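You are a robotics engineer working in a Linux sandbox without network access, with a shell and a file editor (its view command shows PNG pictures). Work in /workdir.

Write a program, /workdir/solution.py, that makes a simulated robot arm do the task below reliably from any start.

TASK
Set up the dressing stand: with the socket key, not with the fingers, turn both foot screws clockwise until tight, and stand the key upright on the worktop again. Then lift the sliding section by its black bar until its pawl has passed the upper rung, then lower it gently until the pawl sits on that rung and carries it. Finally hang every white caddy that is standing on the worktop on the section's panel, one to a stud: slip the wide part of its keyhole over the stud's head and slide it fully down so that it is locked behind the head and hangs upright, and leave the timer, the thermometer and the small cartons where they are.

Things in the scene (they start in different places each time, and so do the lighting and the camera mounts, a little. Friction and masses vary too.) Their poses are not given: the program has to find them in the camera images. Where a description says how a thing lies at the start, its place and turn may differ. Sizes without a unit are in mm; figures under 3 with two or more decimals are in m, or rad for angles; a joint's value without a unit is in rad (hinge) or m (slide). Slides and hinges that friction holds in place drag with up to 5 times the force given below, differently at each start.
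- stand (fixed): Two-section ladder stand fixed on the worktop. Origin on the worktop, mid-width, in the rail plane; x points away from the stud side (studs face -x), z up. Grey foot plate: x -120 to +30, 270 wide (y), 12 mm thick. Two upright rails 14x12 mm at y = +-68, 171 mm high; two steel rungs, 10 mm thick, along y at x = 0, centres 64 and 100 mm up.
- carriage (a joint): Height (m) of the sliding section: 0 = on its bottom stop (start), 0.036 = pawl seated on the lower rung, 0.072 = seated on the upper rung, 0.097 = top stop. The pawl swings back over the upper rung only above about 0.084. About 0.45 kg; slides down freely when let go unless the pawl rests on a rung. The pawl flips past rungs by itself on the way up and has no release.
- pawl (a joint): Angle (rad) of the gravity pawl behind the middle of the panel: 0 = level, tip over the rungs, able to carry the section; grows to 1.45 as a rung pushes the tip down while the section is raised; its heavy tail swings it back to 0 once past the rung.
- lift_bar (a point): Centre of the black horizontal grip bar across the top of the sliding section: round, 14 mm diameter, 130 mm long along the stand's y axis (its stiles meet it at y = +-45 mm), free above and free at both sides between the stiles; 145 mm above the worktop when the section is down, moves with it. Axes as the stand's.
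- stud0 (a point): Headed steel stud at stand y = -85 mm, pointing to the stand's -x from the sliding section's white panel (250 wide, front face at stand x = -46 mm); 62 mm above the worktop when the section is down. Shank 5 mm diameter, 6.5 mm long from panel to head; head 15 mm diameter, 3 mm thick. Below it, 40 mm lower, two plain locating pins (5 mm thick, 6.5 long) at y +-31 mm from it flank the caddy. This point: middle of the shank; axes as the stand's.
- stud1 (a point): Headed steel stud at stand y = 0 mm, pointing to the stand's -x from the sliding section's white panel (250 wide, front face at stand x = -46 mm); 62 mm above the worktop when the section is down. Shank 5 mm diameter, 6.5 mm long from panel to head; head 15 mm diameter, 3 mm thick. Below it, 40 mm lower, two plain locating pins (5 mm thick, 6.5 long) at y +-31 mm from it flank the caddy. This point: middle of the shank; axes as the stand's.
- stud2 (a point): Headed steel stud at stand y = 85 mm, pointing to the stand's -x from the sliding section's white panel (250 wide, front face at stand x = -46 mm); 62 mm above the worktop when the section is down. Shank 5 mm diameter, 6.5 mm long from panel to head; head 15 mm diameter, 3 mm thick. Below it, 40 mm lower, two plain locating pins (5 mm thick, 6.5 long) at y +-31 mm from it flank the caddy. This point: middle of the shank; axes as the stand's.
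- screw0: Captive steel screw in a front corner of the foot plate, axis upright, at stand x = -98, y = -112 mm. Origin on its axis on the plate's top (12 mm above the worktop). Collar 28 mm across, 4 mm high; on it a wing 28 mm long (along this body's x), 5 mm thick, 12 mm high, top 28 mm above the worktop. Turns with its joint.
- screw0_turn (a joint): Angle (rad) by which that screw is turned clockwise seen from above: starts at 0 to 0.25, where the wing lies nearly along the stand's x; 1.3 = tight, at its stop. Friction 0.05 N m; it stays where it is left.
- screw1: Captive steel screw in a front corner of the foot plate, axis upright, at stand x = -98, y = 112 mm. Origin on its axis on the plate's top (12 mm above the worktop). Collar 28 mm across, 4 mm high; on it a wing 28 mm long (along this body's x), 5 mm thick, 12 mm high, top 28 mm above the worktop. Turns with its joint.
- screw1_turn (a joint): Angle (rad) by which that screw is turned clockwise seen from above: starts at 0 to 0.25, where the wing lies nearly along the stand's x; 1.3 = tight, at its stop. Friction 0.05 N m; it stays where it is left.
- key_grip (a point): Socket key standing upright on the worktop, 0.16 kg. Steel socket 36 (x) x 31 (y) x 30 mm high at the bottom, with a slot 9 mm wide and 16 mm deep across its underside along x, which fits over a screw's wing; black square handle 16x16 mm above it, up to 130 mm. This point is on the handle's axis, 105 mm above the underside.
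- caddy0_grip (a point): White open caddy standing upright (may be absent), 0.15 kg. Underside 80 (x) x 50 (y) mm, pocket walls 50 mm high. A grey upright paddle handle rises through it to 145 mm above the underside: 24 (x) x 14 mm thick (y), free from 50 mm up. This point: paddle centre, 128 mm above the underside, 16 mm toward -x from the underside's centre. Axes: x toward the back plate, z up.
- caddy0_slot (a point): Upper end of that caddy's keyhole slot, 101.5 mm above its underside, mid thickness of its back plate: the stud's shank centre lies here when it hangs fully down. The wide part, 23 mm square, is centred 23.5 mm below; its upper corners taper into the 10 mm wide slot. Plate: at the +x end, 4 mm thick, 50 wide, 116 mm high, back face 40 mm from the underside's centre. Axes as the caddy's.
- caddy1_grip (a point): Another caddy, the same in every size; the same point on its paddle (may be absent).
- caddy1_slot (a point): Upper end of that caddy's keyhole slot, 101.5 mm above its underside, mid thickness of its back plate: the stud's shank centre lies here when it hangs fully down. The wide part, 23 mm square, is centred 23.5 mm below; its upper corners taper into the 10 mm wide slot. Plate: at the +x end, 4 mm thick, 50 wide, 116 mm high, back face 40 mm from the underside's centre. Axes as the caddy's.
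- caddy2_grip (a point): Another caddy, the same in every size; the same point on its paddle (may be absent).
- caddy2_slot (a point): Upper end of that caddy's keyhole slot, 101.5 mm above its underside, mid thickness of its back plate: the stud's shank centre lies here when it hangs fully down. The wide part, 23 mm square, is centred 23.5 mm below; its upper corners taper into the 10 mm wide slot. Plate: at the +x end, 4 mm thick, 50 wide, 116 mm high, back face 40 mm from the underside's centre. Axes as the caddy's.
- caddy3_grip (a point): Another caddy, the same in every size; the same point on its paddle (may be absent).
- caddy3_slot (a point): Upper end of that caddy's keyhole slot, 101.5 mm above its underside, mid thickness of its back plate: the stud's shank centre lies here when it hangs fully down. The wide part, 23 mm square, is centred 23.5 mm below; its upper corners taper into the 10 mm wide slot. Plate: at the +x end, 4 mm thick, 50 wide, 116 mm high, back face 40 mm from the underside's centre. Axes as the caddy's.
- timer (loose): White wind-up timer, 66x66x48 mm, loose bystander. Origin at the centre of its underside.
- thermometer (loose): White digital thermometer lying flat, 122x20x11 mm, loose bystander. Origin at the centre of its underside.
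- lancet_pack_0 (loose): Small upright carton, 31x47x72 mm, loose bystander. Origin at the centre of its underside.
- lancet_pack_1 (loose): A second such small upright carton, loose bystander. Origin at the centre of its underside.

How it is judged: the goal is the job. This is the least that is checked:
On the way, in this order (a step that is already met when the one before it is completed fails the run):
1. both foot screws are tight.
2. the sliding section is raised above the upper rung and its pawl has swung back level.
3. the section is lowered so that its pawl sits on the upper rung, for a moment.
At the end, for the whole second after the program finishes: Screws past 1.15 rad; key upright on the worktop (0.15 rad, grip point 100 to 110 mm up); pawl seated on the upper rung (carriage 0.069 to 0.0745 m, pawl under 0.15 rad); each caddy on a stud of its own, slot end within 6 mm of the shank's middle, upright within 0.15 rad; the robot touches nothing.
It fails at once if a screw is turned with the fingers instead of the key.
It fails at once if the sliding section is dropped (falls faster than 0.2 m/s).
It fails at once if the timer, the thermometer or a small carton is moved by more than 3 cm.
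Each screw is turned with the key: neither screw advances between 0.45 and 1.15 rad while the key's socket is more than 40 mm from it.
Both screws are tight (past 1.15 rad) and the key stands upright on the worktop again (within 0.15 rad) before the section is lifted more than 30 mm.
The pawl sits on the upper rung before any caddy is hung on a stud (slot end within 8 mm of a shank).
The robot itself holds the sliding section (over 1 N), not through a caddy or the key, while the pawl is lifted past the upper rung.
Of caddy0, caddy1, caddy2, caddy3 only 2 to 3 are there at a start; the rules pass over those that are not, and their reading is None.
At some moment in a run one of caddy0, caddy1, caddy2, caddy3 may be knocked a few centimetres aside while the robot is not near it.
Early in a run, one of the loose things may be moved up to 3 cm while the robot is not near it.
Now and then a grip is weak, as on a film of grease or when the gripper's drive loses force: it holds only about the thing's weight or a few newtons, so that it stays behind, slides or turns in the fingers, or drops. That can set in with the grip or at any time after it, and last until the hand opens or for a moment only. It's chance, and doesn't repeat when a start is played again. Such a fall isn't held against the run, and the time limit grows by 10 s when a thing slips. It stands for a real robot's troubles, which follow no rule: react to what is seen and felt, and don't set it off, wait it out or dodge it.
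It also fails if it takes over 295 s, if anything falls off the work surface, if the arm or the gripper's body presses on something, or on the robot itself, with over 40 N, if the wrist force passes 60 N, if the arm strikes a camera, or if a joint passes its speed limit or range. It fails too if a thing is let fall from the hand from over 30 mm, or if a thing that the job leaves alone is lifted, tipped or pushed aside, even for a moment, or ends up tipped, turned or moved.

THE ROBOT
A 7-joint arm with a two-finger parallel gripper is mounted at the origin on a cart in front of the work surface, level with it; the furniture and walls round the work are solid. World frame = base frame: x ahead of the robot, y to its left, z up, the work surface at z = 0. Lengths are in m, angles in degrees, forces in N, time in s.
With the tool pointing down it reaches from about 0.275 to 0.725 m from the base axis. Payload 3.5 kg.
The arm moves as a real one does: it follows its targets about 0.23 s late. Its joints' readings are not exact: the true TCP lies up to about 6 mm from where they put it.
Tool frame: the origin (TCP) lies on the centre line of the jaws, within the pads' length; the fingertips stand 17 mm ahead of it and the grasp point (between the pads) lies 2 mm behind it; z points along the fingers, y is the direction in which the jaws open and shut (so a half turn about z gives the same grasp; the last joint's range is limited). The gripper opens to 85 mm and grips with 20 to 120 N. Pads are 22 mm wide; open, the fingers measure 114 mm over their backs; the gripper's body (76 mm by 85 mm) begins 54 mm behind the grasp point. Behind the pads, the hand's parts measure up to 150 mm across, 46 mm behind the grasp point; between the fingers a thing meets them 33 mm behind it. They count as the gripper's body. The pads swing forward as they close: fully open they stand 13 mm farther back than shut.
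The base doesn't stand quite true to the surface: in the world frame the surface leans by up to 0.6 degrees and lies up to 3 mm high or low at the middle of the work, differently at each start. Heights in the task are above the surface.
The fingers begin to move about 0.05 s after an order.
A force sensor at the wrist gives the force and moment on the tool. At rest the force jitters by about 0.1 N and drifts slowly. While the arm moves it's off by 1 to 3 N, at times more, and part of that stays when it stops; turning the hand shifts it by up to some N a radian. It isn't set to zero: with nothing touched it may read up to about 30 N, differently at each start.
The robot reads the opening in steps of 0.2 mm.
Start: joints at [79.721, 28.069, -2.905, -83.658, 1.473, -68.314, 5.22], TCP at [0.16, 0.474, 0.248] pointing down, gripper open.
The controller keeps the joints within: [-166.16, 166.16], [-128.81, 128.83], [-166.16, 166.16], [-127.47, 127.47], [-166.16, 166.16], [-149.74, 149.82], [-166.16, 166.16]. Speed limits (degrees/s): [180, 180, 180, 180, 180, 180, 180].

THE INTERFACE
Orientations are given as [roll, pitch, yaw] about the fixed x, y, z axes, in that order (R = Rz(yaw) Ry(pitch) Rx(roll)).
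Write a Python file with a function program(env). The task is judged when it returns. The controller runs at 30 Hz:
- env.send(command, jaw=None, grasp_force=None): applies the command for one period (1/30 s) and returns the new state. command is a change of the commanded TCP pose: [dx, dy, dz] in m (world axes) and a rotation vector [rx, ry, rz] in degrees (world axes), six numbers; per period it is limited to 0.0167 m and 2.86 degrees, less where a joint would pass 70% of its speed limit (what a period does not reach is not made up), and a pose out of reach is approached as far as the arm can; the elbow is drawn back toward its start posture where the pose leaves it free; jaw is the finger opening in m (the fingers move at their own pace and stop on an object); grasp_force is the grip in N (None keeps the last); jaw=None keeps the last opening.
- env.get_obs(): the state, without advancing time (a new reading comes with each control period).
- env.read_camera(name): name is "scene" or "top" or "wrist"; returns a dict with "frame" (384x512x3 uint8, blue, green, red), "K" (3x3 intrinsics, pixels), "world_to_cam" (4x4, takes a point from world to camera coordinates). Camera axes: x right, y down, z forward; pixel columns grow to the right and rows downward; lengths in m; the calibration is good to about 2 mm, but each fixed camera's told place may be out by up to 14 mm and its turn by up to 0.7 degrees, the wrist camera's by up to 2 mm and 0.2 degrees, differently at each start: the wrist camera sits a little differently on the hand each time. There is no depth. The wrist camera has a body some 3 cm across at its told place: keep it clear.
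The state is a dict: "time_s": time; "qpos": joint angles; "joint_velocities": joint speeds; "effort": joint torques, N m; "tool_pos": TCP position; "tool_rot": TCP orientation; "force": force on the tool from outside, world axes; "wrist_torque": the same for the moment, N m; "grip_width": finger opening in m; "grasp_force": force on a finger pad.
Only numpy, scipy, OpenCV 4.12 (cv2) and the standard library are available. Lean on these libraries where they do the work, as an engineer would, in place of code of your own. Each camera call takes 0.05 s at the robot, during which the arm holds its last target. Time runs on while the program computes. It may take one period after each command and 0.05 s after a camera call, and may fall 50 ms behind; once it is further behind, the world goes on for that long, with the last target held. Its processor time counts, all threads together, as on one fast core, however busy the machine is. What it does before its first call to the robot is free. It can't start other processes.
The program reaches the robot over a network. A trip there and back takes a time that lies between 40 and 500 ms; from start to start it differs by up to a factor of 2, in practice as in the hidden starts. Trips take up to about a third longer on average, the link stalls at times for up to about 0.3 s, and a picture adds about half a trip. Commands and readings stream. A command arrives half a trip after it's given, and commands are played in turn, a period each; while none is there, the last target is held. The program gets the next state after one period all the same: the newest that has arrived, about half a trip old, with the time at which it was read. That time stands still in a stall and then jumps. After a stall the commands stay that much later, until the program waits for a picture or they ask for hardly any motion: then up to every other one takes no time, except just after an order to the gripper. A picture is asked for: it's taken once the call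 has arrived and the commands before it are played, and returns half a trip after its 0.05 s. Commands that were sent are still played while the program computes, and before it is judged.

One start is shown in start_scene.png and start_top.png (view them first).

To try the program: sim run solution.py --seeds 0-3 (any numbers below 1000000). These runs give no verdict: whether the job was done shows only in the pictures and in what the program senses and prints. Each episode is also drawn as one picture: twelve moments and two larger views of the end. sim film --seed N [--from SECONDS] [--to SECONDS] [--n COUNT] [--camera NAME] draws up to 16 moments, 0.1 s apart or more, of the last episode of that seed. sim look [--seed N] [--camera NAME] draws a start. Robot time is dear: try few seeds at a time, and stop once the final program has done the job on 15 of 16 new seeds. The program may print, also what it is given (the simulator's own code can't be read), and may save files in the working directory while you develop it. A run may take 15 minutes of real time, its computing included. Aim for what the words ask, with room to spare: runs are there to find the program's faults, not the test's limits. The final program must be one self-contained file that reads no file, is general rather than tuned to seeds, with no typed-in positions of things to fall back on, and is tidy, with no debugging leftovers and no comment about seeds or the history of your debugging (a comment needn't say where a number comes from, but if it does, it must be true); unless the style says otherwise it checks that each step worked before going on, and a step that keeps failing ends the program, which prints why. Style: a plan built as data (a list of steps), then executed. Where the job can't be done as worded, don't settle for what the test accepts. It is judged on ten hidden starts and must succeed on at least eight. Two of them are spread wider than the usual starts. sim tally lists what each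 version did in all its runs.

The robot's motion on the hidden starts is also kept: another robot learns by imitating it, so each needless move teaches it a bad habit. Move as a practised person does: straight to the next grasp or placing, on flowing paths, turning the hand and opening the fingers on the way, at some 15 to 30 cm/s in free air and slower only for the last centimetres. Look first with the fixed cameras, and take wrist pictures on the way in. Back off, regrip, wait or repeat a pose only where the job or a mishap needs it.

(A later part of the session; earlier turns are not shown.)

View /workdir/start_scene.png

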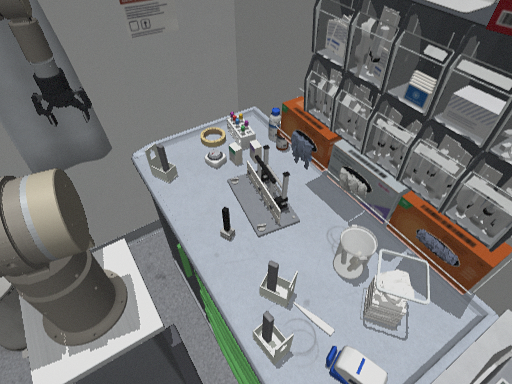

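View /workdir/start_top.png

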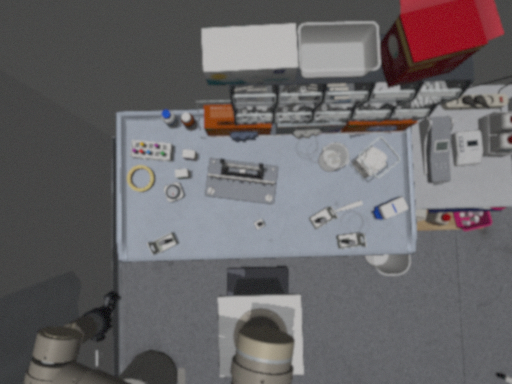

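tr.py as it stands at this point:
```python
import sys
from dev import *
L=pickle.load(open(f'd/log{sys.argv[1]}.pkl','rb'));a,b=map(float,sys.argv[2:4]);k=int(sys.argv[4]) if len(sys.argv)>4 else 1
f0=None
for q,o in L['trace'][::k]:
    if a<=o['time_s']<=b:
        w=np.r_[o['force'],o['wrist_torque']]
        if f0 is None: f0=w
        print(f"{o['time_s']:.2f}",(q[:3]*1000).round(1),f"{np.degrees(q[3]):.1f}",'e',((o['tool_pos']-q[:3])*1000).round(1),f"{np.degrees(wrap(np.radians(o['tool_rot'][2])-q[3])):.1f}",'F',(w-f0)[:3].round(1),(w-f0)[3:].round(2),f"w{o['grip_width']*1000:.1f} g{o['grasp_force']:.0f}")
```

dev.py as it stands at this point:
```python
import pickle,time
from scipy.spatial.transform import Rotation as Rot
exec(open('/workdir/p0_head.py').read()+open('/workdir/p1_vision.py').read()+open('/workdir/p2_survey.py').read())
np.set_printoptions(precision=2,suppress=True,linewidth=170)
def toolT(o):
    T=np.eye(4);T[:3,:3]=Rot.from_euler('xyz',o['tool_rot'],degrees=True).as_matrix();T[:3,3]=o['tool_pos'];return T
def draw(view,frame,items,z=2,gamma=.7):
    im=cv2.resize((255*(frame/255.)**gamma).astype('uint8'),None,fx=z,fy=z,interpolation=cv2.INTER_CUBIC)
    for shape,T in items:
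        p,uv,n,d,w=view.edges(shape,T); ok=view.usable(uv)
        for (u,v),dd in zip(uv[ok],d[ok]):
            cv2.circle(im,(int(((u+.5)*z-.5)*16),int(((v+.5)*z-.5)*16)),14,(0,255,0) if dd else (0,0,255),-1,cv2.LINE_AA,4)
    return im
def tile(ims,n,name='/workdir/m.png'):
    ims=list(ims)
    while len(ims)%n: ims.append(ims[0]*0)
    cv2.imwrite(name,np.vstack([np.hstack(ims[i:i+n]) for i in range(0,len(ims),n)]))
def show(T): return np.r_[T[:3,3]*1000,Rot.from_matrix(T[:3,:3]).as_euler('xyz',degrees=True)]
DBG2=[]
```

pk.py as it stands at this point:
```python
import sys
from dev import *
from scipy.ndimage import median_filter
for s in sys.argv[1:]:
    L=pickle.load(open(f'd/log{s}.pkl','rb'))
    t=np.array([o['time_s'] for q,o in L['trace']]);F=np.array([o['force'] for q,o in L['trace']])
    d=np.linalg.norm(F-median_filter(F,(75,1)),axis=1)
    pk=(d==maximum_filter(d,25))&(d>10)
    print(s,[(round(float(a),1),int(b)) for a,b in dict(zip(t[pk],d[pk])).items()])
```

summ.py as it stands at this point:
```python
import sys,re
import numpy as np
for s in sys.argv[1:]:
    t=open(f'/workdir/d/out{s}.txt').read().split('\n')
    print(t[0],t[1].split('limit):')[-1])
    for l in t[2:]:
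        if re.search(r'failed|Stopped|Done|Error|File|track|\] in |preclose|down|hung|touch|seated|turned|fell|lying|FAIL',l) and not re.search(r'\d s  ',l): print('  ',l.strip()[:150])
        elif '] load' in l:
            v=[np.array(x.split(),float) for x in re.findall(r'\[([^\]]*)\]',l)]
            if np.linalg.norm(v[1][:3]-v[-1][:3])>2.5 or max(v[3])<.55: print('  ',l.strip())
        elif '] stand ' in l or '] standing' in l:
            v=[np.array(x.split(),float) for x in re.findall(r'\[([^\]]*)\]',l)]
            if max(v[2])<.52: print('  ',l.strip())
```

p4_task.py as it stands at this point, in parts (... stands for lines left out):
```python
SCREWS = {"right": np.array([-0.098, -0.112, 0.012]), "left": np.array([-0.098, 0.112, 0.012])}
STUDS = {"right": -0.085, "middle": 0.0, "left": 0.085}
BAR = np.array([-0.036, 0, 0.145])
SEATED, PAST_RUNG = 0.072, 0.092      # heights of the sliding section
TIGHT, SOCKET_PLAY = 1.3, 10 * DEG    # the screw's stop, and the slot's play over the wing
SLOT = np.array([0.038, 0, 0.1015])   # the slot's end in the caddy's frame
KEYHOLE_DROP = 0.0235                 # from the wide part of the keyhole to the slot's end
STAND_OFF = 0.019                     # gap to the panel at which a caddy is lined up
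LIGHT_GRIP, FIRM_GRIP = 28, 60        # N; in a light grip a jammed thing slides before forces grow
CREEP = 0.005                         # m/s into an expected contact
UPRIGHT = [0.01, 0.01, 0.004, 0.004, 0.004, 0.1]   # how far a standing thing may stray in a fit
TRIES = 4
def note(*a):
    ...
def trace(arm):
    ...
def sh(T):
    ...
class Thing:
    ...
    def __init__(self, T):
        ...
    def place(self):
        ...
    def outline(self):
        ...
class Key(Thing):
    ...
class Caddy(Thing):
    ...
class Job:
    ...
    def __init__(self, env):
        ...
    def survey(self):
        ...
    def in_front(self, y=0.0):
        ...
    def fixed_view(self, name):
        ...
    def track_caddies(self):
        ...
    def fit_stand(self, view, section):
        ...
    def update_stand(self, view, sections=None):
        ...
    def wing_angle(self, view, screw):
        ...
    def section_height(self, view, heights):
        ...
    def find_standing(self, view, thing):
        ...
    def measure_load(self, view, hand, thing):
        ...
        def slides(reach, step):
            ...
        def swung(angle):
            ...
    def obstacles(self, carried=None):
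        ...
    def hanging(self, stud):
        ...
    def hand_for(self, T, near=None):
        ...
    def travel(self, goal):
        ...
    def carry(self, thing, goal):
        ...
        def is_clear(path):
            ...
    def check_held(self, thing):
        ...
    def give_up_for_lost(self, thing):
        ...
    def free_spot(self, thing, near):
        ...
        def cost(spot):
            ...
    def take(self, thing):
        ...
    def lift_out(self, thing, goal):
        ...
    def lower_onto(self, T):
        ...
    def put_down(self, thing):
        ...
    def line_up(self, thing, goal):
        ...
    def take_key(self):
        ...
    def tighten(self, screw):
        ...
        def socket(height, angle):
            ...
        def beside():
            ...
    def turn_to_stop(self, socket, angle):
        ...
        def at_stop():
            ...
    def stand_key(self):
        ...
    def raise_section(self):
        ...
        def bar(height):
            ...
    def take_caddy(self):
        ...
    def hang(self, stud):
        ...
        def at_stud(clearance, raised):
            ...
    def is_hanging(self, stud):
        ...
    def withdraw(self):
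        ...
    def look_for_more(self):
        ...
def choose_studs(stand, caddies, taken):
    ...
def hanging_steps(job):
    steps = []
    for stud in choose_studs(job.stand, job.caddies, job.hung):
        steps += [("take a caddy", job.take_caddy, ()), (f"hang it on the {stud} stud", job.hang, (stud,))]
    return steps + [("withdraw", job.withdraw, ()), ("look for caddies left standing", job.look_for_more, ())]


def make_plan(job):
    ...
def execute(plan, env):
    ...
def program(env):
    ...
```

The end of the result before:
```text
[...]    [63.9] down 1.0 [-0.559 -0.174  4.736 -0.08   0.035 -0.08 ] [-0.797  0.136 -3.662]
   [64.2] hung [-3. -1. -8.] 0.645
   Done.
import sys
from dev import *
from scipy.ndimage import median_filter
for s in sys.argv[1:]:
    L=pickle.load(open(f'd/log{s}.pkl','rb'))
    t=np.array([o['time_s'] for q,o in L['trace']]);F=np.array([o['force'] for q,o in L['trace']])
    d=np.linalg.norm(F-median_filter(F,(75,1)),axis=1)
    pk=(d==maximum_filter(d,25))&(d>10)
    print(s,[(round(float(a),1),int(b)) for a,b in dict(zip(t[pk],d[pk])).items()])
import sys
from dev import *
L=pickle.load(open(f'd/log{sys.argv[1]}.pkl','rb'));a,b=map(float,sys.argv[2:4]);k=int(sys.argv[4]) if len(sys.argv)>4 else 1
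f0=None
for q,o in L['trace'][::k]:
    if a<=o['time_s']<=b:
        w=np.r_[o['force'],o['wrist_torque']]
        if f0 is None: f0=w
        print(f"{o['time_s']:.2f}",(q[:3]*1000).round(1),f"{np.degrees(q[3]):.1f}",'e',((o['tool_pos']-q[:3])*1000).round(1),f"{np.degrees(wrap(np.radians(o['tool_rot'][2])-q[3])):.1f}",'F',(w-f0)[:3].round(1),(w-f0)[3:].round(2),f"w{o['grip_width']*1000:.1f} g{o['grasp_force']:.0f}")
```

```bash
cd /workdir && python3 tr.py 6 42.2 44.9 2; echo; python3 tr.py 10 40.2 41.6 2; echo;  python3 tr.py 12 20.3 21.6; echo; python3 tr.py 12 38.3 39.8; grep -h "load" d/out{4,5,7,8,9,1,2,3}.txt | grep "16.    0. -120\|16.   -0. -120" | cut -c1-90
```

```text
42.20 [ 507.2 -311.5  123.3] -178.3 e [ 0.6  0.3 26.4] -0.0 F [0. 0. 0.] [0. 0. 0.] w42.0 g0
42.42 [ 507.2 -311.5  123.3] -178.3 e [-0.3  0.4  5.1] -0.0 F [-0.3  0.5  0.2] [ 0.   -0.   -0.01] w42.0 g0
42.48 [ 507.2 -311.5  123.5] -178.3 e [-0.1 -0.   3.4] -0.0 F [-0.3  0.2  0.6] [-0.01 -0.   -0.01] w42.0 g0
42.55 [ 507.2 -311.5  124.1] -178.3 e [ 0.  -0.4  1.9] -0.1 F [-0.1  0.3  0.4] [-0.02 -0.01 -0.  ] w39.5 g0
42.62 [ 507.2 -311.5  124.3] -178.3 e [-0.1 -0.5  0.6] -0.1 F [-0.   0.1  0.7] [-0.01  0.   -0.01] w29.9 g0
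42.67 [ 507.2 -311.5  124.3] -178.3 e [-0.6 -0.2 -0.7] -0.1 F [ 0.1 -0.1  0.5] [-0.01 -0.01 -0.01] w21.2 g0
42.75 [ 507.2 -311.5  124.3] -178.3 e [-0.7 -0.1 -1.1] -0.0 F [ 0.7 -0.2 -0.6] [-0.17 -0.2   0.  ] w13.6 g28
42.82 [ 507.2 -311.5  125.5] -178.3 e [-0.8  0.1 -2.2] -0.1 F [-0.   0.6 -1.5] [ 0.02 -0.02 -0.01] w13.6 g28
42.88 [ 507.2 -311.5  131.8] -178.3 e [-0.8  0.1 -8.1] -0.1 F [-0.3  0.1 -1.3] [-0.01  0.01 -0.  ] w13.6 g28
42.95 [ 507.2 -311.5  142. ] -178.3 e [ -0.7  -0.1 -17.8] -0.1 F [ 0.1  0.1 -1.1] [ 0.   -0.01 -0.  ] w13.6 g28
43.01 [ 507.2 -311.5  149.9] -178.3 e [ -0.7  -0.1 -25.1] -0.1 F [-0.4  0.4 -1.5] [ 0.02  0.03 -0.02] w13.6 g28
43.08 [ 507.2 -311.5  152.3] -178.3 e [ -0.8   0.1 -24.5] -0.1 F [-0.   0.2 -2. ] [-0.03 -0.05 -0.  ] w13.6 g28
43.15 [ 507.2 -311.5  152.3] -178.3 e [ -2.2   0.7 -19. ] -0.1 F [-0.5  0.8 -2.1] [ 0.04  0.03 -0.02] w13.6 g28
43.41 [ 507.2 -311.5  151.8] -178.3 e [-0.2 -0.3 -0.7] -0.1 F [-0.1  0.4 -1.1] [-0.01  0.02 -0.01] w13.6 g28
43.47 [ 507.1 -311.5  149.4] -178.3 e [-0.3 -0.1  2. ] -0.1 F [ 0.1  0.3 -1.3] [ 0.   -0.01 -0.01] w13.6 g28
43.53 [ 506.9 -311.5  146.1] -178.4 e [-0.3 -0.1  5.4] -0.0 F [-0.   0.3 -1.4] [-0.01 -0.   -0.01] w13.6 g28
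43.59 [ 506.7 -311.4  142.8] -178.4 e [-0.5 -0.3  8.9] -0.0 F [-0.2  0.3 -1.4] [-0.01  0.02 -0.01] w13.6 g28
43.59 [ 506.5 -311.4  139.4] -178.4 e [-0.3 -0.3 12.2] -0.0 F [-0.2  0.3 -1.4] [-0.01  0.02 -0.01] w13.6 g28
43.59 [ 506.5 -311.4  139.4] -178.4 e [-0.3 -0.3 12.2] -0.0 F [-0.2  0.3 -1.4] [-0.01  0.02 -0.01] w13.6 g28
43.81 [ 506.5 -311.4  139.4] -178.4 e [ 0.7 -0.1  8.3] 0.0 F [ 0.4  0.8 -1.4] [ 0.04 -0.06 -0.04] w13.6 g28
43.88 [ 506.5 -311.4  139.4] -178.4 e [0.3 0.2 6. ] 0.0 F [ 0.1  0.9 -1.7] [ 0.04 -0.05 -0.03] w13.6 g28
43.94 [ 506.3 -311.4  136.1] -178.4 e [-0.3 -0.3  8.6] -0.0 F [-0.5  0.3 -1.3] [ 0.05 -0.05 -0.04] w13.6 g28
44.01 [ 506.2 -311.3  132.8] -178.5 e [-0.6 -1.1 11.4] -0.1 F [-0.4 -0.1 -0.2] [-0.02 -0.02 -0.04] w13.6 g28
44.08 [ 506.  -311.3  129.8] -178.5 e [-0.  -0.9 12.4] -0.0 F [ 0.2  0.1 -1.4] [ 0.02 -0.07 -0.05] w13.6 g28
44.14 [ 505.9 -311.3  128.5] -178.5 e [ 0.5 -0.1 11.9] 0.1 F [ 0.1  0.5 -0.9] [ 0.07 -0.08 -0.06] w13.6 g28
44.21 [ 505.9 -311.3  128.2] -178.5 e [ 0.4  0.4 11.5] 0.1 F [-0.2  0.5 -1. ] [ 0.08 -0.08 -0.05] w13.6 g28
44.27 [ 505.9 -311.3  127.9] -178.5 e [ 0.1  0.  11.8] 0.0 F [-0.   0.5 -0.6] [ 0.04 -0.07 -0.06] w13.6 g28
44.34 [ 505.9 -311.3  127.5] -178.5 e [-0.1 -0.4 10.9] -0.0 F [-0.8  0.2 -0.2] [ 0.03 -0.07 -0.07] w13.6 g27
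44.41 [ 505.9 -311.3  127.2] -178.5 e [ 0.1 -0.3  8.4] -0.0 F [-0.1  0.2 -0.4] [ 0.07 -0.12 -0.08] w13.6 g27
44.48 [ 505.9 -311.3  126.9] -178.5 e [0.3 0.  5.3] 0.0 F [0.8 0.7 2.8] [ 0.09 -0.25 -0.08] w13.6 g28
44.54 [ 505.9 -311.3  132.4] -178.5 e [ 0.4 -0.  -2.4] 0.0 F [0.6 0.5 2.5] [ 0.07 -0.2  -0.1 ] w13.6 g28
44.61 [ 505.9 -311.3  132.4] -178.5 e [-0.1  0.1 -3.6] -0.0 F [0.3 0.4 1.6] [ 0.07 -0.16 -0.11] w13.6 g28
44.67 [ 505.9 -311.3  132.4] -178.5 e [-0.3  0.2 -4. ] -0.0 F [0.5 0.4 2. ] [ 0.11 -0.18 -0.11] w13.6 g28
44.74 [ 505.9 -311.3  132.4] -178.5 e [-0.3  0.1 -4.1] -0.1 F [0.4 0.7 2. ] [ 0.17 -0.17 -0.12] w13.6 g28
44.81 [ 505.9 -311.3  132.4] -178.5 e [-0.4  0.  -4.2] -0.1 F [0.1 0.2 1.5] [ 0.08 -0.11 -0.11] w15.1 g0
44.88 [ 505.9 -311.3  132.5] -178.5 e [-1.2  0.1 -4.2] -0.1 F [-0.2  0.4  1.1] [ 0.09 -0.1  -0.12] w24.6 g0

40.40 [440.1 294.9 124. ] 28.5 e [-0.7 -0.2  3.5] -0.0 F [0. 0. 0.] [0. 0. 0.] w42.0 g0
40.47 [440.1 294.9 124.2] 28.5 e [-0.2 -0.   2.3] -0.0 F [-0.   0.1  0.4] [ 0.   -0.01 -0.01] w42.0 g0
40.53 [440.1 294.9 124.8] 28.5 e [-0.   0.2  1.2] -0.0 F [ 0.2 -0.1  0.3] [-0.01 -0.01 -0.02] w42.0 g0
40.60 [440.1 294.9 125. ] 28.5 e [-0.1  0.2  0.6] -0.0 F [0.1 0.4 0.4] [-0.02 -0.01 -0.02] w38.5 g0
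40.67 [440.1 294.9 125. ] 28.5 e [-0.2  0.1  0.2] -0.0 F [0.2 0.3 0.5] [-0.01 -0.01 -0.02] w28.7 g0
40.73 [440.1 294.9 125. ] 28.5 e [-0.5 -0.2 -0.1] -0.1 F [-0.   0.4  0.5] [-0.03 -0.   -0.02] w18.8 g0
40.80 [440.1 294.9 125. ] 28.5 e [-0.6 -0.3 -0. ] -0.1 F [ 1.1  1.1 -0.1] [ 0.08 -0.15 -0.02] w13.6 g28
40.88 [440.1 294.9 126.2] 28.5 e [-0.7 -0.5 -1.2] -0.1 F [0.4 0.5 2.8] [ 0.2  -0.08 -0.03] w13.6 g29
40.93 [440.1 294.9 132.5] 28.5 e [-0.7 -0.4 -7.6] -0.1 F [-0.1  0.5  2.5] [ 0.04  0.06 -0.01] w13.6 g29
41.00 [440.1 294.9 142.7] 28.5 e [ -0.7  -0.4 -17.7] -0.1 F [0.  0.1 0.9] [-0.03 -0.03 -0.03] w13.6 g28
41.07 [440.1 294.9 150.7] 28.5 e [ -0.8  -0.3 -25.6] -0.1 F [ 0.2  0.4 -0.6] [ 0.02 -0.06 -0.02] w13.6 g28
41.13 [440.1 294.9 153. ] 28.5 e [ -1.3  -0.6 -27.4] -0.1 F [-0.2  0.1 -1.3] [-0.01  0.01  0.  ] w13.6 g28
41.20 [440.1 294.9 153. ] 28.5 e [ -2.1  -1.1 -25.3] -0.1 F [-0.4  0.  -3. ] [-0.02  0.01 -0.03] w13.6 g28
41.56 [440.1 294.9 153. ] 28.5 e [-0.5 -0.1 -1.1] -0.1 F [ 0.1  0.3 -1. ] [-0.03  0.01 -0.  ] w13.6 g28

20.32 [387.1  58.8 108.4] -113.2 e [ 3.2  1.7 13.8] 0.1 F [0. 0. 0.] [0. 0. 0.] w15.3 g63
20.35 [387.1  58.8 108.3] -113.2 e [ 2.7  1.2 12.3] 0.0 F [-0.5  0.2  0.3] [-0.01 -0.02  0.01] w15.3 g63
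20.38 [387.1  58.8 108.1] -113.2 e [ 2.3  0.6 10.7] -0.0 F [-0.3  0.2 -0.1] [-0.03 -0.02  0.  ] w15.3 g63
20.42 [387.1  58.8 107.9] -113.2 e [1.8 0.  9.1] -0.1 F [-0.2 -0.1 -0.1] [-0.04 -0.02 -0.02] w15.3 g63
20.45 [387.1  58.8 107.8] -113.2 e [ 1.3 -0.4  7.6] -0.1 F [-0.1 -0.5 -0. ] [-0.05 -0.03 -0.01] w15.3 g63
20.49 [387.1  58.8 107.6] -113.2 e [ 0.7 -0.6  5.9] -0.1 F [ 0.1 -0.3 -0.5] [-0.02 -0.01  0.01] w15.3 g63
20.52 [387.1  58.8 107.4] -113.2 e [ 0.4 -0.5  5.1] -0.1 F [ 0.1  0.4 -0.3] [-0.01 -0.01  0.01] w15.3 g63
20.55 [387.1  58.8 107.3] -113.2 e [ 0.2 -0.4  4.3] -0.1 F [-0.1  0.2 -0.6] [-0.01  0.    0.01] w15.3 g63
20.59 [387.1  58.8 107.1] -113.2 e [ 0.1 -0.3  3.5] -0.1 F [-0.2  0.2 -0.4] [-0.02 -0.02  0.01] w15.3 g63
20.62 [387.1  58.8 106.9] -113.2 e [ 0.  -0.3  3.3] -0.1 F [-0.  -0.1 -0.6] [-0.01 -0.02  0.  ] w15.3 g63
20.65 [387.1  58.8 106.8] -113.2 e [ 0.  -0.2  3.1] -0.1 F [-0.1  0.1 -0.3] [-0.01 -0.03  0.01] w15.3 g63
20.68 [387.1  58.8 106.6] -113.2 e [ 0.  -0.2  2.9] -0.1 F [-0.3  0.  -0.3] [ 0.   -0.04  0.  ] w15.3 g63
20.73 [387.1  58.8 106.4] -113.2 e [ 0.  -0.2  2.7] -0.1 F [-0.1 -0.1 -0.2] [-0.02 -0.02  0.  ] w15.3 g63
20.75 [387.1  58.8 106.3] -113.2 e [-0.  -0.2  2.7] -0.1 F [-0.2 -0.1 -0.3] [-0.01 -0.03 -0.  ] w15.3 g63
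20.79 [387.1  58.8 106.1] -113.2 e [-0.1 -0.2  2.5] -0.1 F [-0.1 -0.1 -0.3] [-0.   -0.01  0.01] w15.3 g63
20.82 [387.1  58.8 105.9] -113.2 e [-0.1 -0.2  2.5] -0.1 F [-0.2 -0.1 -0.4] [ 0.   -0.01 -0.01] w15.3 g63
20.86 [387.1  58.8 105.8] -113.2 e [-0.2 -0.1  2.4] -0.1 F [-0.3 -0.  -0.3] [-0.01 -0.03 -0.  ] w15.3 g63
20.89 [387.1  58.8 105.6] -113.2 e [-0.2 -0.1  2.3] -0.1 F [-0.2 -0.1 -0.4] [ 0.   -0.01 -0.01] w15.3 g63
20.93 [387.1  58.8 105.4] -113.2 e [-0.2 -0.1  2.2] -0.0 F [-0.3  0.2 -0.3] [-0.01 -0.02 -0.  ] w15.3 g63
20.96 [387.1  58.8 105.3] -113.2 e [-0.3 -0.1  2.2] -0.0 F [-0.1  0.  -0.1] [-0.01 -0.03 -0.  ] w15.3 g63
20.98 [387.1  58.8 105.1] -113.2 e [-0.3 -0.1  2.2] -0.0 F [-0.1 -0.  -0.1] [-0.   -0.03 -0.  ] w15.3 g63
21.02 [387.1  58.8 104.9] -113.2 e [-0.3 -0.1  2.1] -0.0 F [-0.3  0.1 -0.3] [-0.01 -0.03 -0.01] w15.3 g63
21.05 [387.1  58.8 104.8] -113.2 e [-0.3 -0.1  2.2] -0.0 F [-0.5 -0.2  3.6] [-0.03 -0.05 -0.  ] w15.3 g64
21.08 [387.1  58.8 104.6] -113.2 e [-0.2 -0.2  2.3] -0.0 F [-1.2  0.   6. ] [0.09 0.28 0.01] w15.3 g64
21.12 [387.1  58.8 107.2] -113.2 e [-0.2 -0.2 -0.3] -0.1 F [-1.6  0.1 10.3] [0.2  0.4  0.01] w15.3 g65
21.15 [387.1  58.8 107.2] -113.2 e [-0.1 -0.3 -0.3] -0.1 F [-2.3  0.1 14.3] [0.2  0.63 0.01] w15.3 g65
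21.18 [387.1  58.8 107.2] -113.2 e [-0.1 -0.3 -0.4] -0.1 F [-2.7  0.3 17. ] [ 0.29  0.79 -0.  ] w15.3 g66
21.23 [387.1  58.8 107.2] -113.2 e [-0.  -0.3 -0.4] -0.1 F [-3.4  0.3 21.3] [0.35 1.01 0.  ] w15.3 g66
21.26 [387.1  58.8 107.2] -113.2 e [ 0.  -0.3 -0.4] -0.1 F [-3.9  0.5 24.6] [0.4  1.16 0.01] w15.3 g67
21.28 [387.1  58.8 107.2] -113.2 e [ 0.1 -0.3 -0.4] -0.1 F [-4.2  0.5 26.6] [0.45 1.29 0.01] w15.3 g67
21.32 [387.1  58.8 107.2] -113.2 e [ 0.  -0.2 -0.8] -0.1 F [-0.7 -0.3  1.8] [-0.   -0.02  0.01] w18.8 g0
21.35 [387.1  58.8 107.3] -113.2 e [-0.3 -0.1 -1.3] -0.0 F [0.  0.3 0.9] [ 0.01 -0.05  0.01] w22.4 g0
21.38 [387.1  58.8 107.8] -113.2 e [-0.2 -0.2 -1.8] -0.1 F [-0.5  0.2  1.1] [ 0.   -0.01  0.01] w27.2 g0
21.42 [387.1  58.8 109.1] -113.2 e [ 0.2 -0.2 -2.7] -0.1 F [0.1 0.1 2.3] [-0.02 -0.06 -0.  ] w32.2 g0
21.46 [387.1  58.8 111.6] -113.2 e [ 0.1 -0.1 -5.2] -0.1 F [0.3 0.2 1.9] [ 0.02 -0.07 -0.  ] w38.5 g0
21.48 [387.1  58.8 115.3] -113.2 e [-0.4 -0.1 -9.2] -0.0 F [-0.2  0.2  1.1] [ 0.01 -0.04  0.  ] w41.3 g0
21.52 [387.1  58.8 120.5] -113.2 e [ -0.8  -0.2 -14.5] -0.1 F [-0.6 -0.   1. ] [ 0.01  0.02 -0.01] w42.0 g0
21.56 [387.1  58.8 127.1] -113.2 e [ -0.8  -0.3 -20.7] -0.1 F [-0.  -0.4  1.5] [-0.01 -0.05 -0.01] w42.0 g0
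21.59 [387.1  58.8 134.9] -113.2 e [ -1.   -0.3 -28.6] -0.1 F [-0.  -0.2  1.3] [ 0.02 -0.05  0.  ] w42.0 g0

38.33 [509.9  87.4 159.4] -33.2 e [-0.1  0.1 11.6] -0.1 F [0. 0. 0.] [0. 0. 0.] w13.6 g34
38.35 [509.9  87.4 158.4] -33.2 e [-0.2  0.  11.8] -0.1 F [-0.4  0.2 -0.2] [-0.01  0.01  0.  ] w13.6 g34
38.38 [509.9  87.4 157.4] -33.2 e [-0.3  0.  11.6] -0.1 F [-0.4  0.1 -0.3] [-0.    0.01 -0.01] w13.6 g34
38.42 [509.9  87.4 156.5] -33.2 e [-0.4 -0.  11. ] -0.1 F [-0.5  0.   0.1] [ 0.02  0.01 -0.  ] w13.6 g34
38.45 [510.   87.4 155.8] -33.2 e [-0.5 -0.  10.8] -0.1 F [-0.4  0.2  0.2] [-0.01  0.    0.01] w13.6 g34
38.48 [510.   87.4 155.3] -33.2 e [-0.5 -0.  10.2] -0.1 F [-0.4  0.1  0.2] [ 0.    0.02 -0.  ] w13.6 g34
38.52 [510.   87.4 154.9] -33.2 e [-0.5 -0.1  9.2] -0.1 F [-0.3 -0.2  0. ] [-0.    0.03 -0.  ] w13.6 g34
38.55 [510.   87.4 154.6] -33.2 e [-0.5 -0.1  8.7] -0.1 F [-0.3 -0.2 -0.1] [-0.    0.01 -0.01] w13.6 g34
38.59 [510.   87.4 154.3] -33.2 e [-0.5 -0.1  7.7] -0.1 F [-0.3 -0.  -0.1] [0.   0.02 0.  ] w13.6 g34
38.62 [510.   87.4 153.9] -33.2 e [-0.5 -0.1  7.3] -0.1 F [-0.2  0.  -0. ] [ 0.01  0.01 -0.01] w13.6 g34
38.65 [510.   87.4 153.6] -33.2 e [-0.5 -0.1  6.6] -0.1 F [-0.4  0.2  0.1] [ 0.01  0.   -0.  ] w13.6 g34
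38.68 [510.   87.4 153.3] -33.2 e [-0.5 -0.1  6. ] -0.1 F [-0.3  0.  -0.1] [-0.    0.01  0.  ] w13.6 g34
38.73 [510.   87.4 152.9] -33.2 e [-0.6 -0.1  5.2] -0.1 F [-0.3 -0.  -0.2] [-0.    0.01 -0.  ] w13.6 g34
38.75 [510.   87.4 152.6] -33.2 e [-0.6 -0.2  5. ] -0.1 F [-0.1 -0.2 -0. ] [-0.    0.01 -0.  ] w13.6 g34
38.78 [510.   87.4 152.3] -33.2 e [-0.6 -0.2  4.6] -0.1 F [-0.5 -0.4 -0.2] [-0.01  0.01  0.  ] w13.6 g34
38.83 [510.   87.4 151.9] -33.2 e [-0.6 -0.2  4.3] -0.1 F [-0.3 -0.2 -0.2] [-0.01  0.01 -0.  ] w13.6 g34
38.85 [510.   87.4 151.6] -33.2 e [-0.6 -0.2  4.2] -0.1 F [-0.4 -0.4 -0.1] [ 0.02  0.   -0.01] w13.6 g34
38.88 [510.   87.4 151.3] -33.2 e [-0.5 -0.2  4.2] -0.1 F [-0.5 -0.3  0.1] [ 0.01 -0.01 -0.01] w13.6 g34
38.92 [510.   87.4 150.9] -33.2 e [-0.5 -0.2  4.1] -0.1 F [-0.5 -0.4 -0. ] [ 0.01 -0.01 -0.  ] w13.6 g34
38.95 [510.   87.4 150.6] -33.2 e [-0.5 -0.2  4.1] -0.1 F [-0.6 -0.4  0.2] [ 0.01 -0.01 -0.  ] w13.6 g34
38.99 [510.   87.4 150.3] -33.2 e [-0.4 -0.1  3.9] -0.1 F [-0.2 -0.3  0.1] [ 0.01  0.   -0.01] w13.6 g34
39.02 [510.   87.4 150. ] -33.2 e [-0.4 -0.1  3.9] -0.1 F [-0.2 -0.4  0.1] [0.02 0.01 0.01] w13.6 g34
39.06 [510.   87.4 149.8] -33.2 e [-0.5 -0.1  3.7] -0.1 F [-0.3 -0.3 -0.1] [ 0.    0.02 -0.02] w13.6 g34
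39.08 [510.   87.4 149.7] -33.2 e [-0.5 -0.1  3.5] -0.1 F [-0.5 -0.1  0.8] [ 0.    0.01 -0.  ] w13.6 g34
39.12 [510.   87.4 149.7] -33.2 e [-0.4 -0.2  3.2] -0.1 F [-1.3  0.3  3.9] [-0.05  0.03 -0.01] w13.6 g35
39.15 [510.   87.4 153.2] -33.2 e [-0.3 -0.2 -0.4] -0.1 F [-1.6  0.4  5.5] [-0.06  0.05 -0.02] w13.6 g35
39.19 [510.   87.4 153.2] -33.2 e [-0.1 -0.2 -0.7] -0.1 F [-2.7  0.9  9.1] [-0.08  0.07 -0.04] w13.6 g36
39.23 [510.   87.4 153.2] -33.2 e [-0.  -0.3 -0.8] -0.0 F [-4.   0.7 13.3] [-0.11  0.32  0.01] w13.6 g36
39.25 [510.   87.4 153.2] -33.2 e [-0.  -0.3 -0.9] -0.0 F [-4.8  1.2 15.3] [-0.01  0.43  0.03] w13.6 g36
39.28 [510.   87.4 153.2] -33.2 e [-0.  -0.3 -1. ] -0.0 F [-5.6  1.5 18.3] [0.03 0.59 0.05] w13.6 g37
39.32 [510.   87.4 153.2] -33.2 e [-0.1 -0.3 -1.2] 0.0 F [-6.7  1.9 22.1] [0.07 0.72 0.07] w13.6 g37
39.35 [510.   87.4 153.2] -33.2 e [ 0.  -0.2 -1.7] -0.0 F [2.3 0.2 1.8] [ 0.03 -0.24 -0.  ] w16.1 g0
        [34.8] load [  10.5    0.  -121.    -0.1    2.3    0.1] [0.795 0.759] [0.885 0.887
        [45.2] load [  16.1    0.1 -121.    -0.1    0.2    0. ] [0.781 0.763] [0.873 0.871
        [55.8] load [  15.6    0.  -119.9   -0.1   -0.1    0.1] [0.794 0.778] [0.887 0.882
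        [30.9] load [  16.9   -0.3 -117.2   -0.1   -0.7    0. ] [0.762 0.76 ] [0.909 0.919
        [40.9] load [  16.9   -0.1 -120.    -0.1   -0.3    0. ] [0.749 0.746] [0.889 0.913
        [33.0] load [  14.8   -0.1 -120.2   -0.     0.7    0. ] [0.769] [0.916] was [  16.
        [42.1] load [  14.4   -0.4 -120.4   -0.     0.7    0.1] [0.769] [0.913] was [  16.
        [31.2] load [  16.1   -0.7 -119.8   -0.1   -0.2    0. ] [0.788] [0.935] was [  16.
        [41.3] load [  15.6   -0.3 -120.4   -0.    -0.1   -0. ] [0.798] [0.905] was [  16.
        [52.3] load [  16.6   -0.4 -120.4   -0.     0.1   -0. ] [0.793] [0.909] was [  16.
        [28.6] load [  16.2   -0.3 -118.8   -0.    -0.6    0.1] [0.777] [0.904] was [  16.
        [38.2] load [  16.2   -0.4 -119.5   -0.    -0.5    0. ] [0.774] [0.891] was [  16.
        [47.8] load [  15.6   -0.1 -119.5    0.    -0.4    0. ] [0.774] [0.906] was [  16.
        [30.4] load [  16.5   -0.3 -119.9   -0.    -0.3    0. ] [0.777] [0.901] was [  16.
        [39.6] load [  16.4   -0.  -119.7   -0.    -0.4    0.1] [0.739] [0.879] was [  16.
        [48.1] load [  24.5   -0.1 -108.2   -0.3   -3.4    0.2] [0.524 0.629] [0.521 0.746
        [51.1] load [  19.6    0.1 -108.3   -0.3    0.4    0.2] [0.543 0.61 ] [0.572 0.687
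        [53.9] load [  20.5   -0.4 -116.4   -0.2    0.1    0.2] [0.478 0.515] [0.585 0.619
        [31.8] load [  16.4   -0.7 -119.9   -0.    -0.3   -0.1] [0.784] [0.859] was [  16.
        [43.2] load [  14.5   -0.5 -121.6   -0.1    0.2   -0. ] [0.784] [0.938] was [  16.
        [55.7] load [  16.4   -0.3 -120.    -0.    -0.1    0. ] [0.726] [0.885] was [  16.
        [32.2] load [  15.1   -0.1 -120.7    0.     0.4   -0. ] [0.734] [0.886] was [  16.
        [42.5] load [  17.     0.2 -118.9    0.    -0.6    0.1] [0.68] [0.834] was [  16.
```

```bash
cd /workdir && cat > hg.py <<'P'
import sys
from dev import *
exec(open('p3_robot.py').read()); exec(open('p4_task.py').read())
ims=[]
for s in sys.argv[1:]:
    L=pickle.load(open(f'd/log{s}.pkl','rb'))
    err=[a for n,a in L['notes'] if a[0]=='mount'][0][1]/1000
    n,c,i,o=L['pics'][0]; told=np.linalg.inv(toolT(o)@FLIP)@np.linalg.inv(c['world_to_cam'])
    studs=[l.split('on the ')[1].split()[0] for l in open(f'd/out{s}.txt') if 'hang it on' in l]
    for n,a in L['notes']:
        if a[0]!='hung': continue
        k=[j for j,p in enumerate(L['pics']) if p[2]==n and p[0]=='wrist'][-1]
        _,c,_,o=L['pics'][k]
        stand=max([f for f in L['fits'] if f[1]=='s72' and f[0]==max(g[0] for g in L['fits'] if g[1]=='s72' and g[0]<k)],key=lambda f:f[4][1])[4][0]
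        arm=Arm.__new__(Arm); arm.state=o; arm.told_mount=told; arm.mount=pose(-err)@told
        arm.picture=lambda name: View(c)
        view,hand=arm.look()
        job=Job.__new__(Job); job.stand=stand
        y=apply(np.linalg.inv(stand),hand[:3,3])[1]; stud=min(STUDS,key=lambda k:abs(STUDS[k]-y))
        bar, panel = [(-44, -66, 138), (-28, 66, 152)], [(-46, -125, 14), (-40, 125, 82)]
        view.hide(np.array([bar, panel]) * MM + SEATED * UP, stand)
        H=job.hanging(stud); out=[]
        for z in (-32,-20,-8,0,8,16):
            T,sup=view.fit(CADDY[1],H@pose((0,0,z*MM)),[.002,.002,.004,.01,.03,.02])
            out.append(f"{z}:{(apply(np.linalg.inv(H)@T,SLOT)-SLOT)[2]*1000:.1f}/{sup:.2f}/{view.score(CADDY[1],T):.2f}")
            if z==0: T0=T
        print(s,stud,a[1],round(float(a[2]),2),o['grip_width'].__round__(3),show(np.linalg.inv(H@pose(SLOT))@T0@pose(SLOT)),*out)
        ims.append(draw(view,c['frame'],[(CADDY[1],T0)],z=1))
tile(ims[:9],3)
P
python3 hg.py 12 10 4 5 6 7 8 9
```

View /workdir/m.png

```text
12 middle [-2.  0. -8.] 0.37 0.042 [-3.31 -0.14 -0.92  0.7  -2.59  0.21] -32:-27.6/0.44/0.39 -20:-20.1/0.57/0.47 -8:-0.8/0.95/0.73 0:-0.9/0.86/0.68 8:8.5/0.67/0.52 16:12.0/0.50/0.46
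12 right [-2.  0.  0.] 0.55 0.042 [ 0.29 -0.22 -3.58 -0.07  1.16  0.17] -32:-29.5/0.36/0.29 -20:-15.2/0.58/0.47 -8:-4.6/0.75/0.57 0:-3.6/0.72/0.56 8:7.7/0.52/0.42 16:8.2/0.56/0.41
12 left [-3. -1. -8.] 0.64 0.042 [ 0.32 -0.35 -4.59  0.15  1.26  0.1 ] -32:-18.4/0.60/0.48 -20:-16.4/0.63/0.51 -8:-5.5/0.81/0.65 0:-4.6/0.76/0.63 8:2.5/0.54/0.44 16:6.9/0.60/0.51
10 right [-4. -1. -6.] 0.55 0.042 [ 0.19 -0.4  -2.37 -0.07  0.97  0.05] -32:-32.3/0.32/0.25 -20:-14.2/0.59/0.47 -8:-3.3/0.76/0.60 0:-2.4/0.73/0.57 8:-0.4/0.87/0.64 16:8.5/0.55/0.45
10 left [-2.  0.  0.] 0.61 0.042 [ 0.3  -0.49 -3.41 -0.04  0.55 -0.09] -32:-30.3/0.34/0.26 -20:-14.8/0.60/0.46 -8:-4.2/0.75/0.61 0:-3.4/0.72/0.59 8:-1.5/0.87/0.67 16:7.6/0.56/0.47
4 right [-3. -1. -4.] 0.61 0.041 [ 0.58 -0.56 -3.85 -0.11 -0.07 -0.17] -32:-32.2/0.44/0.35 -20:-15.9/0.58/0.47 -8:-4.2/0.77/0.62 0:-3.9/0.77/0.62 8:4.7/0.50/0.46 16:8.4/0.58/0.48
4 middle [-4. -1. -2.] 0.47 0.042 [-3.5  -0.79 -1.3   0.38 -3.24  0.11] -32:-24.5/0.48/0.37 -20:-16.1/0.67/0.50 -8:-1.4/0.93/0.75 0:-1.3/0.87/0.74 8:8.1/0.70/0.53 16:8.7/0.69/0.53
4 left [-3. -1. -4.] 0.62 0.041 [ 0.03 -0.67 -4.3   0.13  1.01  0.  ] -32:-25.0/0.46/0.30 -20:-15.7/0.62/0.47 -8:-5.0/0.76/0.62 0:-4.3/0.75/0.58 8:2.6/0.55/0.44 16:6.7/0.62/0.50
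5 left [-3.  0. -2.] 0.56 0.041 [ 0.43 -0.14 -3.21  0.09 -0.16 -0.02] -32:-27.8/0.41/0.27 -20:-14.4/0.57/0.44 -8:-3.8/0.73/0.56 0:-3.2/0.73/0.56 8:1.5/0.53/0.43 16:8.2/0.59/0.49
5 right [-3. -1. -4.] 0.6 0.042 [ 0.47 -0.45 -3.4  -0.12 -0.24 -0.  ] -32:-31.6/0.37/0.28 -20:-14.4/0.59/0.49 -8:-3.8/0.75/0.59 0:-3.4/0.75/0.60 8:3.3/0.53/0.43 16:8.5/0.65/0.49
6 left [-3. -1. -4.] 0.64 0.041 [ 0.41 -0.47 -3.59 -0.17 -0.12 -0.16] -32:-30.8/0.42/0.30 -20:-16.2/0.56/0.40 -8:-4.0/0.78/0.59 0:-3.6/0.77/0.59 8:1.6/0.53/0.46 16:8.3/0.58/0.45
6 right [-3. -1. -4.] 0.57 0.038 [ 0.49 -0.49 -4.03 -0.3  -0.08 -0.  ] -32:-31.9/0.38/0.30 -20:-16.3/0.60/0.44 -8:-4.4/0.76/0.59 0:-4.0/0.76/0.59 8:3.2/0.51/0.39 16:8.2/0.60/0.47
7 left [-3. -1. -4.] 0.61 0.041 [ 0.64 -0.82 -3.72 -0.4  -0.15 -0.26] -32:-29.5/0.33/0.26 -20:-15.6/0.58/0.45 -8:-4.3/0.77/0.62 0:-3.7/0.80/0.63 8:0.4/0.56/0.45 16:7.6/0.60/0.49
7 right [-3. -1. -6.] 0.59 0.041 [ 0.75 -0.32 -3.21 -0.13 -0.06 -0.07] -32:-17.4/0.60/0.46 -20:-15.6/0.55/0.46 -8:-3.9/0.75/0.62 0:-3.2/0.78/0.62 8:4.7/0.57/0.45 16:7.9/0.64/0.47
8 middle [-4. -1. -4.] 0.35 0.042 [-3.31 -0.56  0.23  0.32 -3.46  0.08] -32:-29.3/0.40/0.34 -20:-16.6/0.63/0.45 -8:-2.8/0.80/0.62 0:0.2/0.89/0.69 8:7.0/0.61/0.49 16:10.3/0.68/0.55
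8 left [-3. -1. -4.] 0.59 0.042 [ 0.28 -0.61 -3.8  -0.31 -0.31 -0.19] -32:-30.9/0.34/0.28 -20:-14.8/0.62/0.50 -8:-4.3/0.75/0.61 0:-3.8/0.76/0.61 8:0.8/0.51/0.45 16:7.9/0.60/0.52
8 right [-3. -1. -4.] 0.6 0.042 [ 0.3  -0.38 -3.94 -0.27 -0.25 -0.07] -32:-32.7/0.34/0.27 -20:-14.6/0.60/0.48 -8:-4.4/0.76/0.62 0:-3.9/0.75/0.62 8:6.4/0.58/0.45 16:7.9/0.65/0.54
9 right [-3. -1. -4.] 0.53 0.042 [ 0.21 -0.48 -4.02 -0.52 -0.28 -0.16] -32:-31.2/0.32/0.24 -20:-15.8/0.57/0.46 -8:-4.5/0.74/0.60 0:-4.0/0.74/0.62 8:7.5/0.51/0.37 16:8.6/0.57/0.45
9 middle [-2.  0.  0.] 0.26 0.037 [-3.53 -0.47 -1.72  0.23 -3.13  0.09] -32:-30.6/0.46/0.36 -20:-18.1/0.57/0.43 -8:-2.4/0.79/0.53 0:-1.7/0.80/0.53 8:5.4/0.58/0.35 16:10.6/0.52/0.31
9 left [-2. -1. -8.] 0.41 0.014 [-0.9  -0.42 -4.49 -0.1   0.21 -0.14] -32:-32.7/0.48/0.33 -20:-16.5/0.67/0.51 -8:-5.1/0.91/0.71 0:-4.5/0.90/0.71 8:6.2/0.70/0.54 16:7.8/0.62/0.49
9 left [-4. -1. -8.] 0.52 0.037 [ 0.19 -0.45 -5.69 -0.16 -0.1  -0.24] -32:-29.2/0.42/0.31 -20:-19.0/0.55/0.40 -8:-6.3/0.72/0.52 0:-5.7/0.71/0.52 8:5.2/0.54/0.41 16:6.1/0.51/0.40
```

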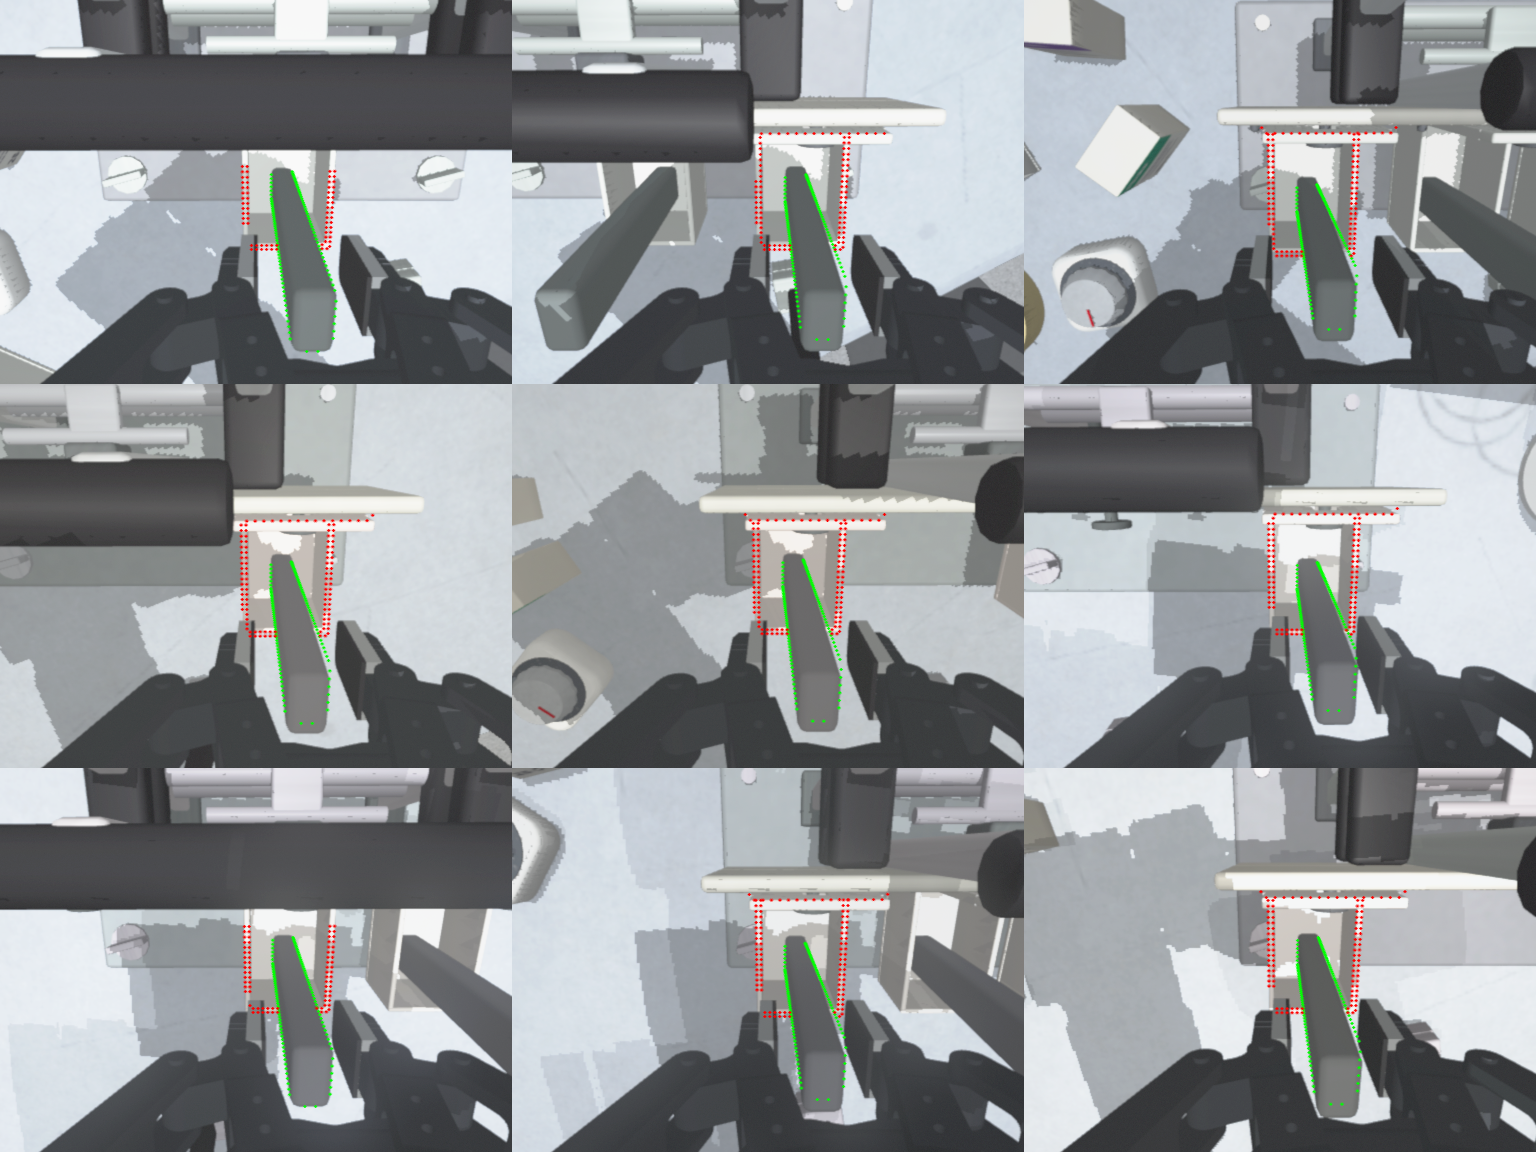

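```bash
cd /workdir && python3 - <<'P'
s=open('hg.py').read()
a=s.index("        H=job.hanging"); b=s.index("        ims.append")
s=s[:a]+'''        H=job.hanging(stud)@pose(SLOT); out=[]; t0=time.process_time()
        for x,sag in ((-3,3),(-1,0)):
          for z in (-32,-20,-10,0,10,20):
            T,sup=view.fit(CADDY[1],H@to_matrix([x*MM,0,z*MM,0,0,-sag*DEG])@pose(-SLOT),[.002,.002,.004,.01,.03,.02])
            out.append((view.score(CADDY[1],T),sup,show(np.linalg.inv(H)@T@pose(SLOT)),T))
        best=max(out,key=lambda o:o[0]); T0=best[3]
        print(s,stud,a[1],round(o['grip_width'],3),round(best[0],2),round(best[1],2),best[2],'rival',round(max(o[0] for o in out if abs(o[2][2])>6.5),2),round(time.process_time()-t0,3))
'''+s[b:]
open('hg.py','w').write(s)
P
python3 hg.py 12 10 4 5 6 7 8 9
```

```text
12 middle [-2.  0. -8.] 0.042 0.73 0.93 [-3.59 -0.38 -0.87  0.87 -3.56  0.05] rival 0.53 0.132
12 right [-2.  0.  0.] 0.042 0.63 0.86 [-2.41 -0.27 -2.32 -0.02 -2.61  0.24] rival 0.47 0.138
12 left [-3. -1. -8.] 0.042 0.73 0.94 [-2.48 -0.52 -3.47  0.32 -2.56  0.14] rival 0.52 0.134
10 right [-4. -1. -6.] 0.042 0.71 0.91 [-2.48 -0.58 -0.85  0.15 -2.84  0.1 ] rival 0.47 0.138
10 left [-2.  0.  0.] 0.042 0.71 0.9 [-2.46 -0.55 -1.77  0.11 -2.79  0.03] rival 0.48 0.151
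4 right [-3. -1. -4.] 0.041 0.71 0.91 [-2.44 -0.82 -1.57  0.33 -2.72  0.  ] rival 0.52 0.144
4 middle [-4. -1. -2.] 0.042 0.76 0.93 [-3.53 -0.81 -1.15  0.41 -3.61  0.11] rival 0.53 0.133
4 left [-3. -1. -4.] 0.041 0.72 0.91 [-2.67 -0.82 -2.53  0.35 -2.7   0.08] rival 0.48 0.153
5 left [-3.  0. -2.] 0.041 0.67 0.89 [-2.4  -0.46 -0.54  0.57 -2.78  0.04] rival 0.5 0.161
5 right [-3. -1. -4.] 0.042 0.68 0.89 [-2.45 -0.76 -0.85  0.31 -2.9   0.06] rival 0.5 0.142
6 left [-3. -1. -4.] 0.041 0.7 0.85 [-2.65 -0.63 -2.25  0.07 -2.53  0.04] rival 0.5 0.134
6 right [-3. -1. -4.] 0.038 0.66 0.85 [-2.53 -0.66 -2.38 -0.03 -2.53  0.17] rival 0.54 0.129
7 left [-3. -1. -4.] 0.041 0.7 0.9 [-2.32 -0.77 -1.85 -0.3  -2.67 -0.08] rival 0.51 0.133
7 right [-3. -1. -6.] 0.041 0.7 0.9 [-2.35 -0.57 -1.06  0.25 -2.79  0.08] rival 0.54 0.14
8 middle [-4. -1. -4.] 0.042 0.69 0.89 [-3.42 -0.6   0.32  0.34 -3.61  0.06] rival 0.53 0.131
8 left [-3. -1. -4.] 0.042 0.71 0.9 [-2.68 -0.72 -1.98 -0.06 -2.77  0.01] rival 0.52 0.146
8 right [-3. -1. -4.] 0.042 0.71 0.85 [-2.69 -0.48 -2.16 -0.04 -2.74  0.13] rival 0.54 0.142
9 right [-3. -1. -4.] 0.042 0.7 0.85 [-2.62 -0.46 -1.5  -0.18 -2.84  0.18] rival 0.46 0.141
9 middle [-2.  0.  0.] 0.037 0.54 0.8 [-4.04 -0.53 -1.41  0.26 -3.62  0.08] rival 0.44 0.129
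9 left [-2. -1. -8.] 0.014 0.72 0.9 [-0.96 -0.44 -4.61 -0.08  0.35 -0.13] rival 0.59 0.14
9 left [-4. -1. -8.] 0.037 0.65 0.81 [-2.89 -0.67 -4.91  0.06 -2.45 -0.07] rival 0.52 0.136
```

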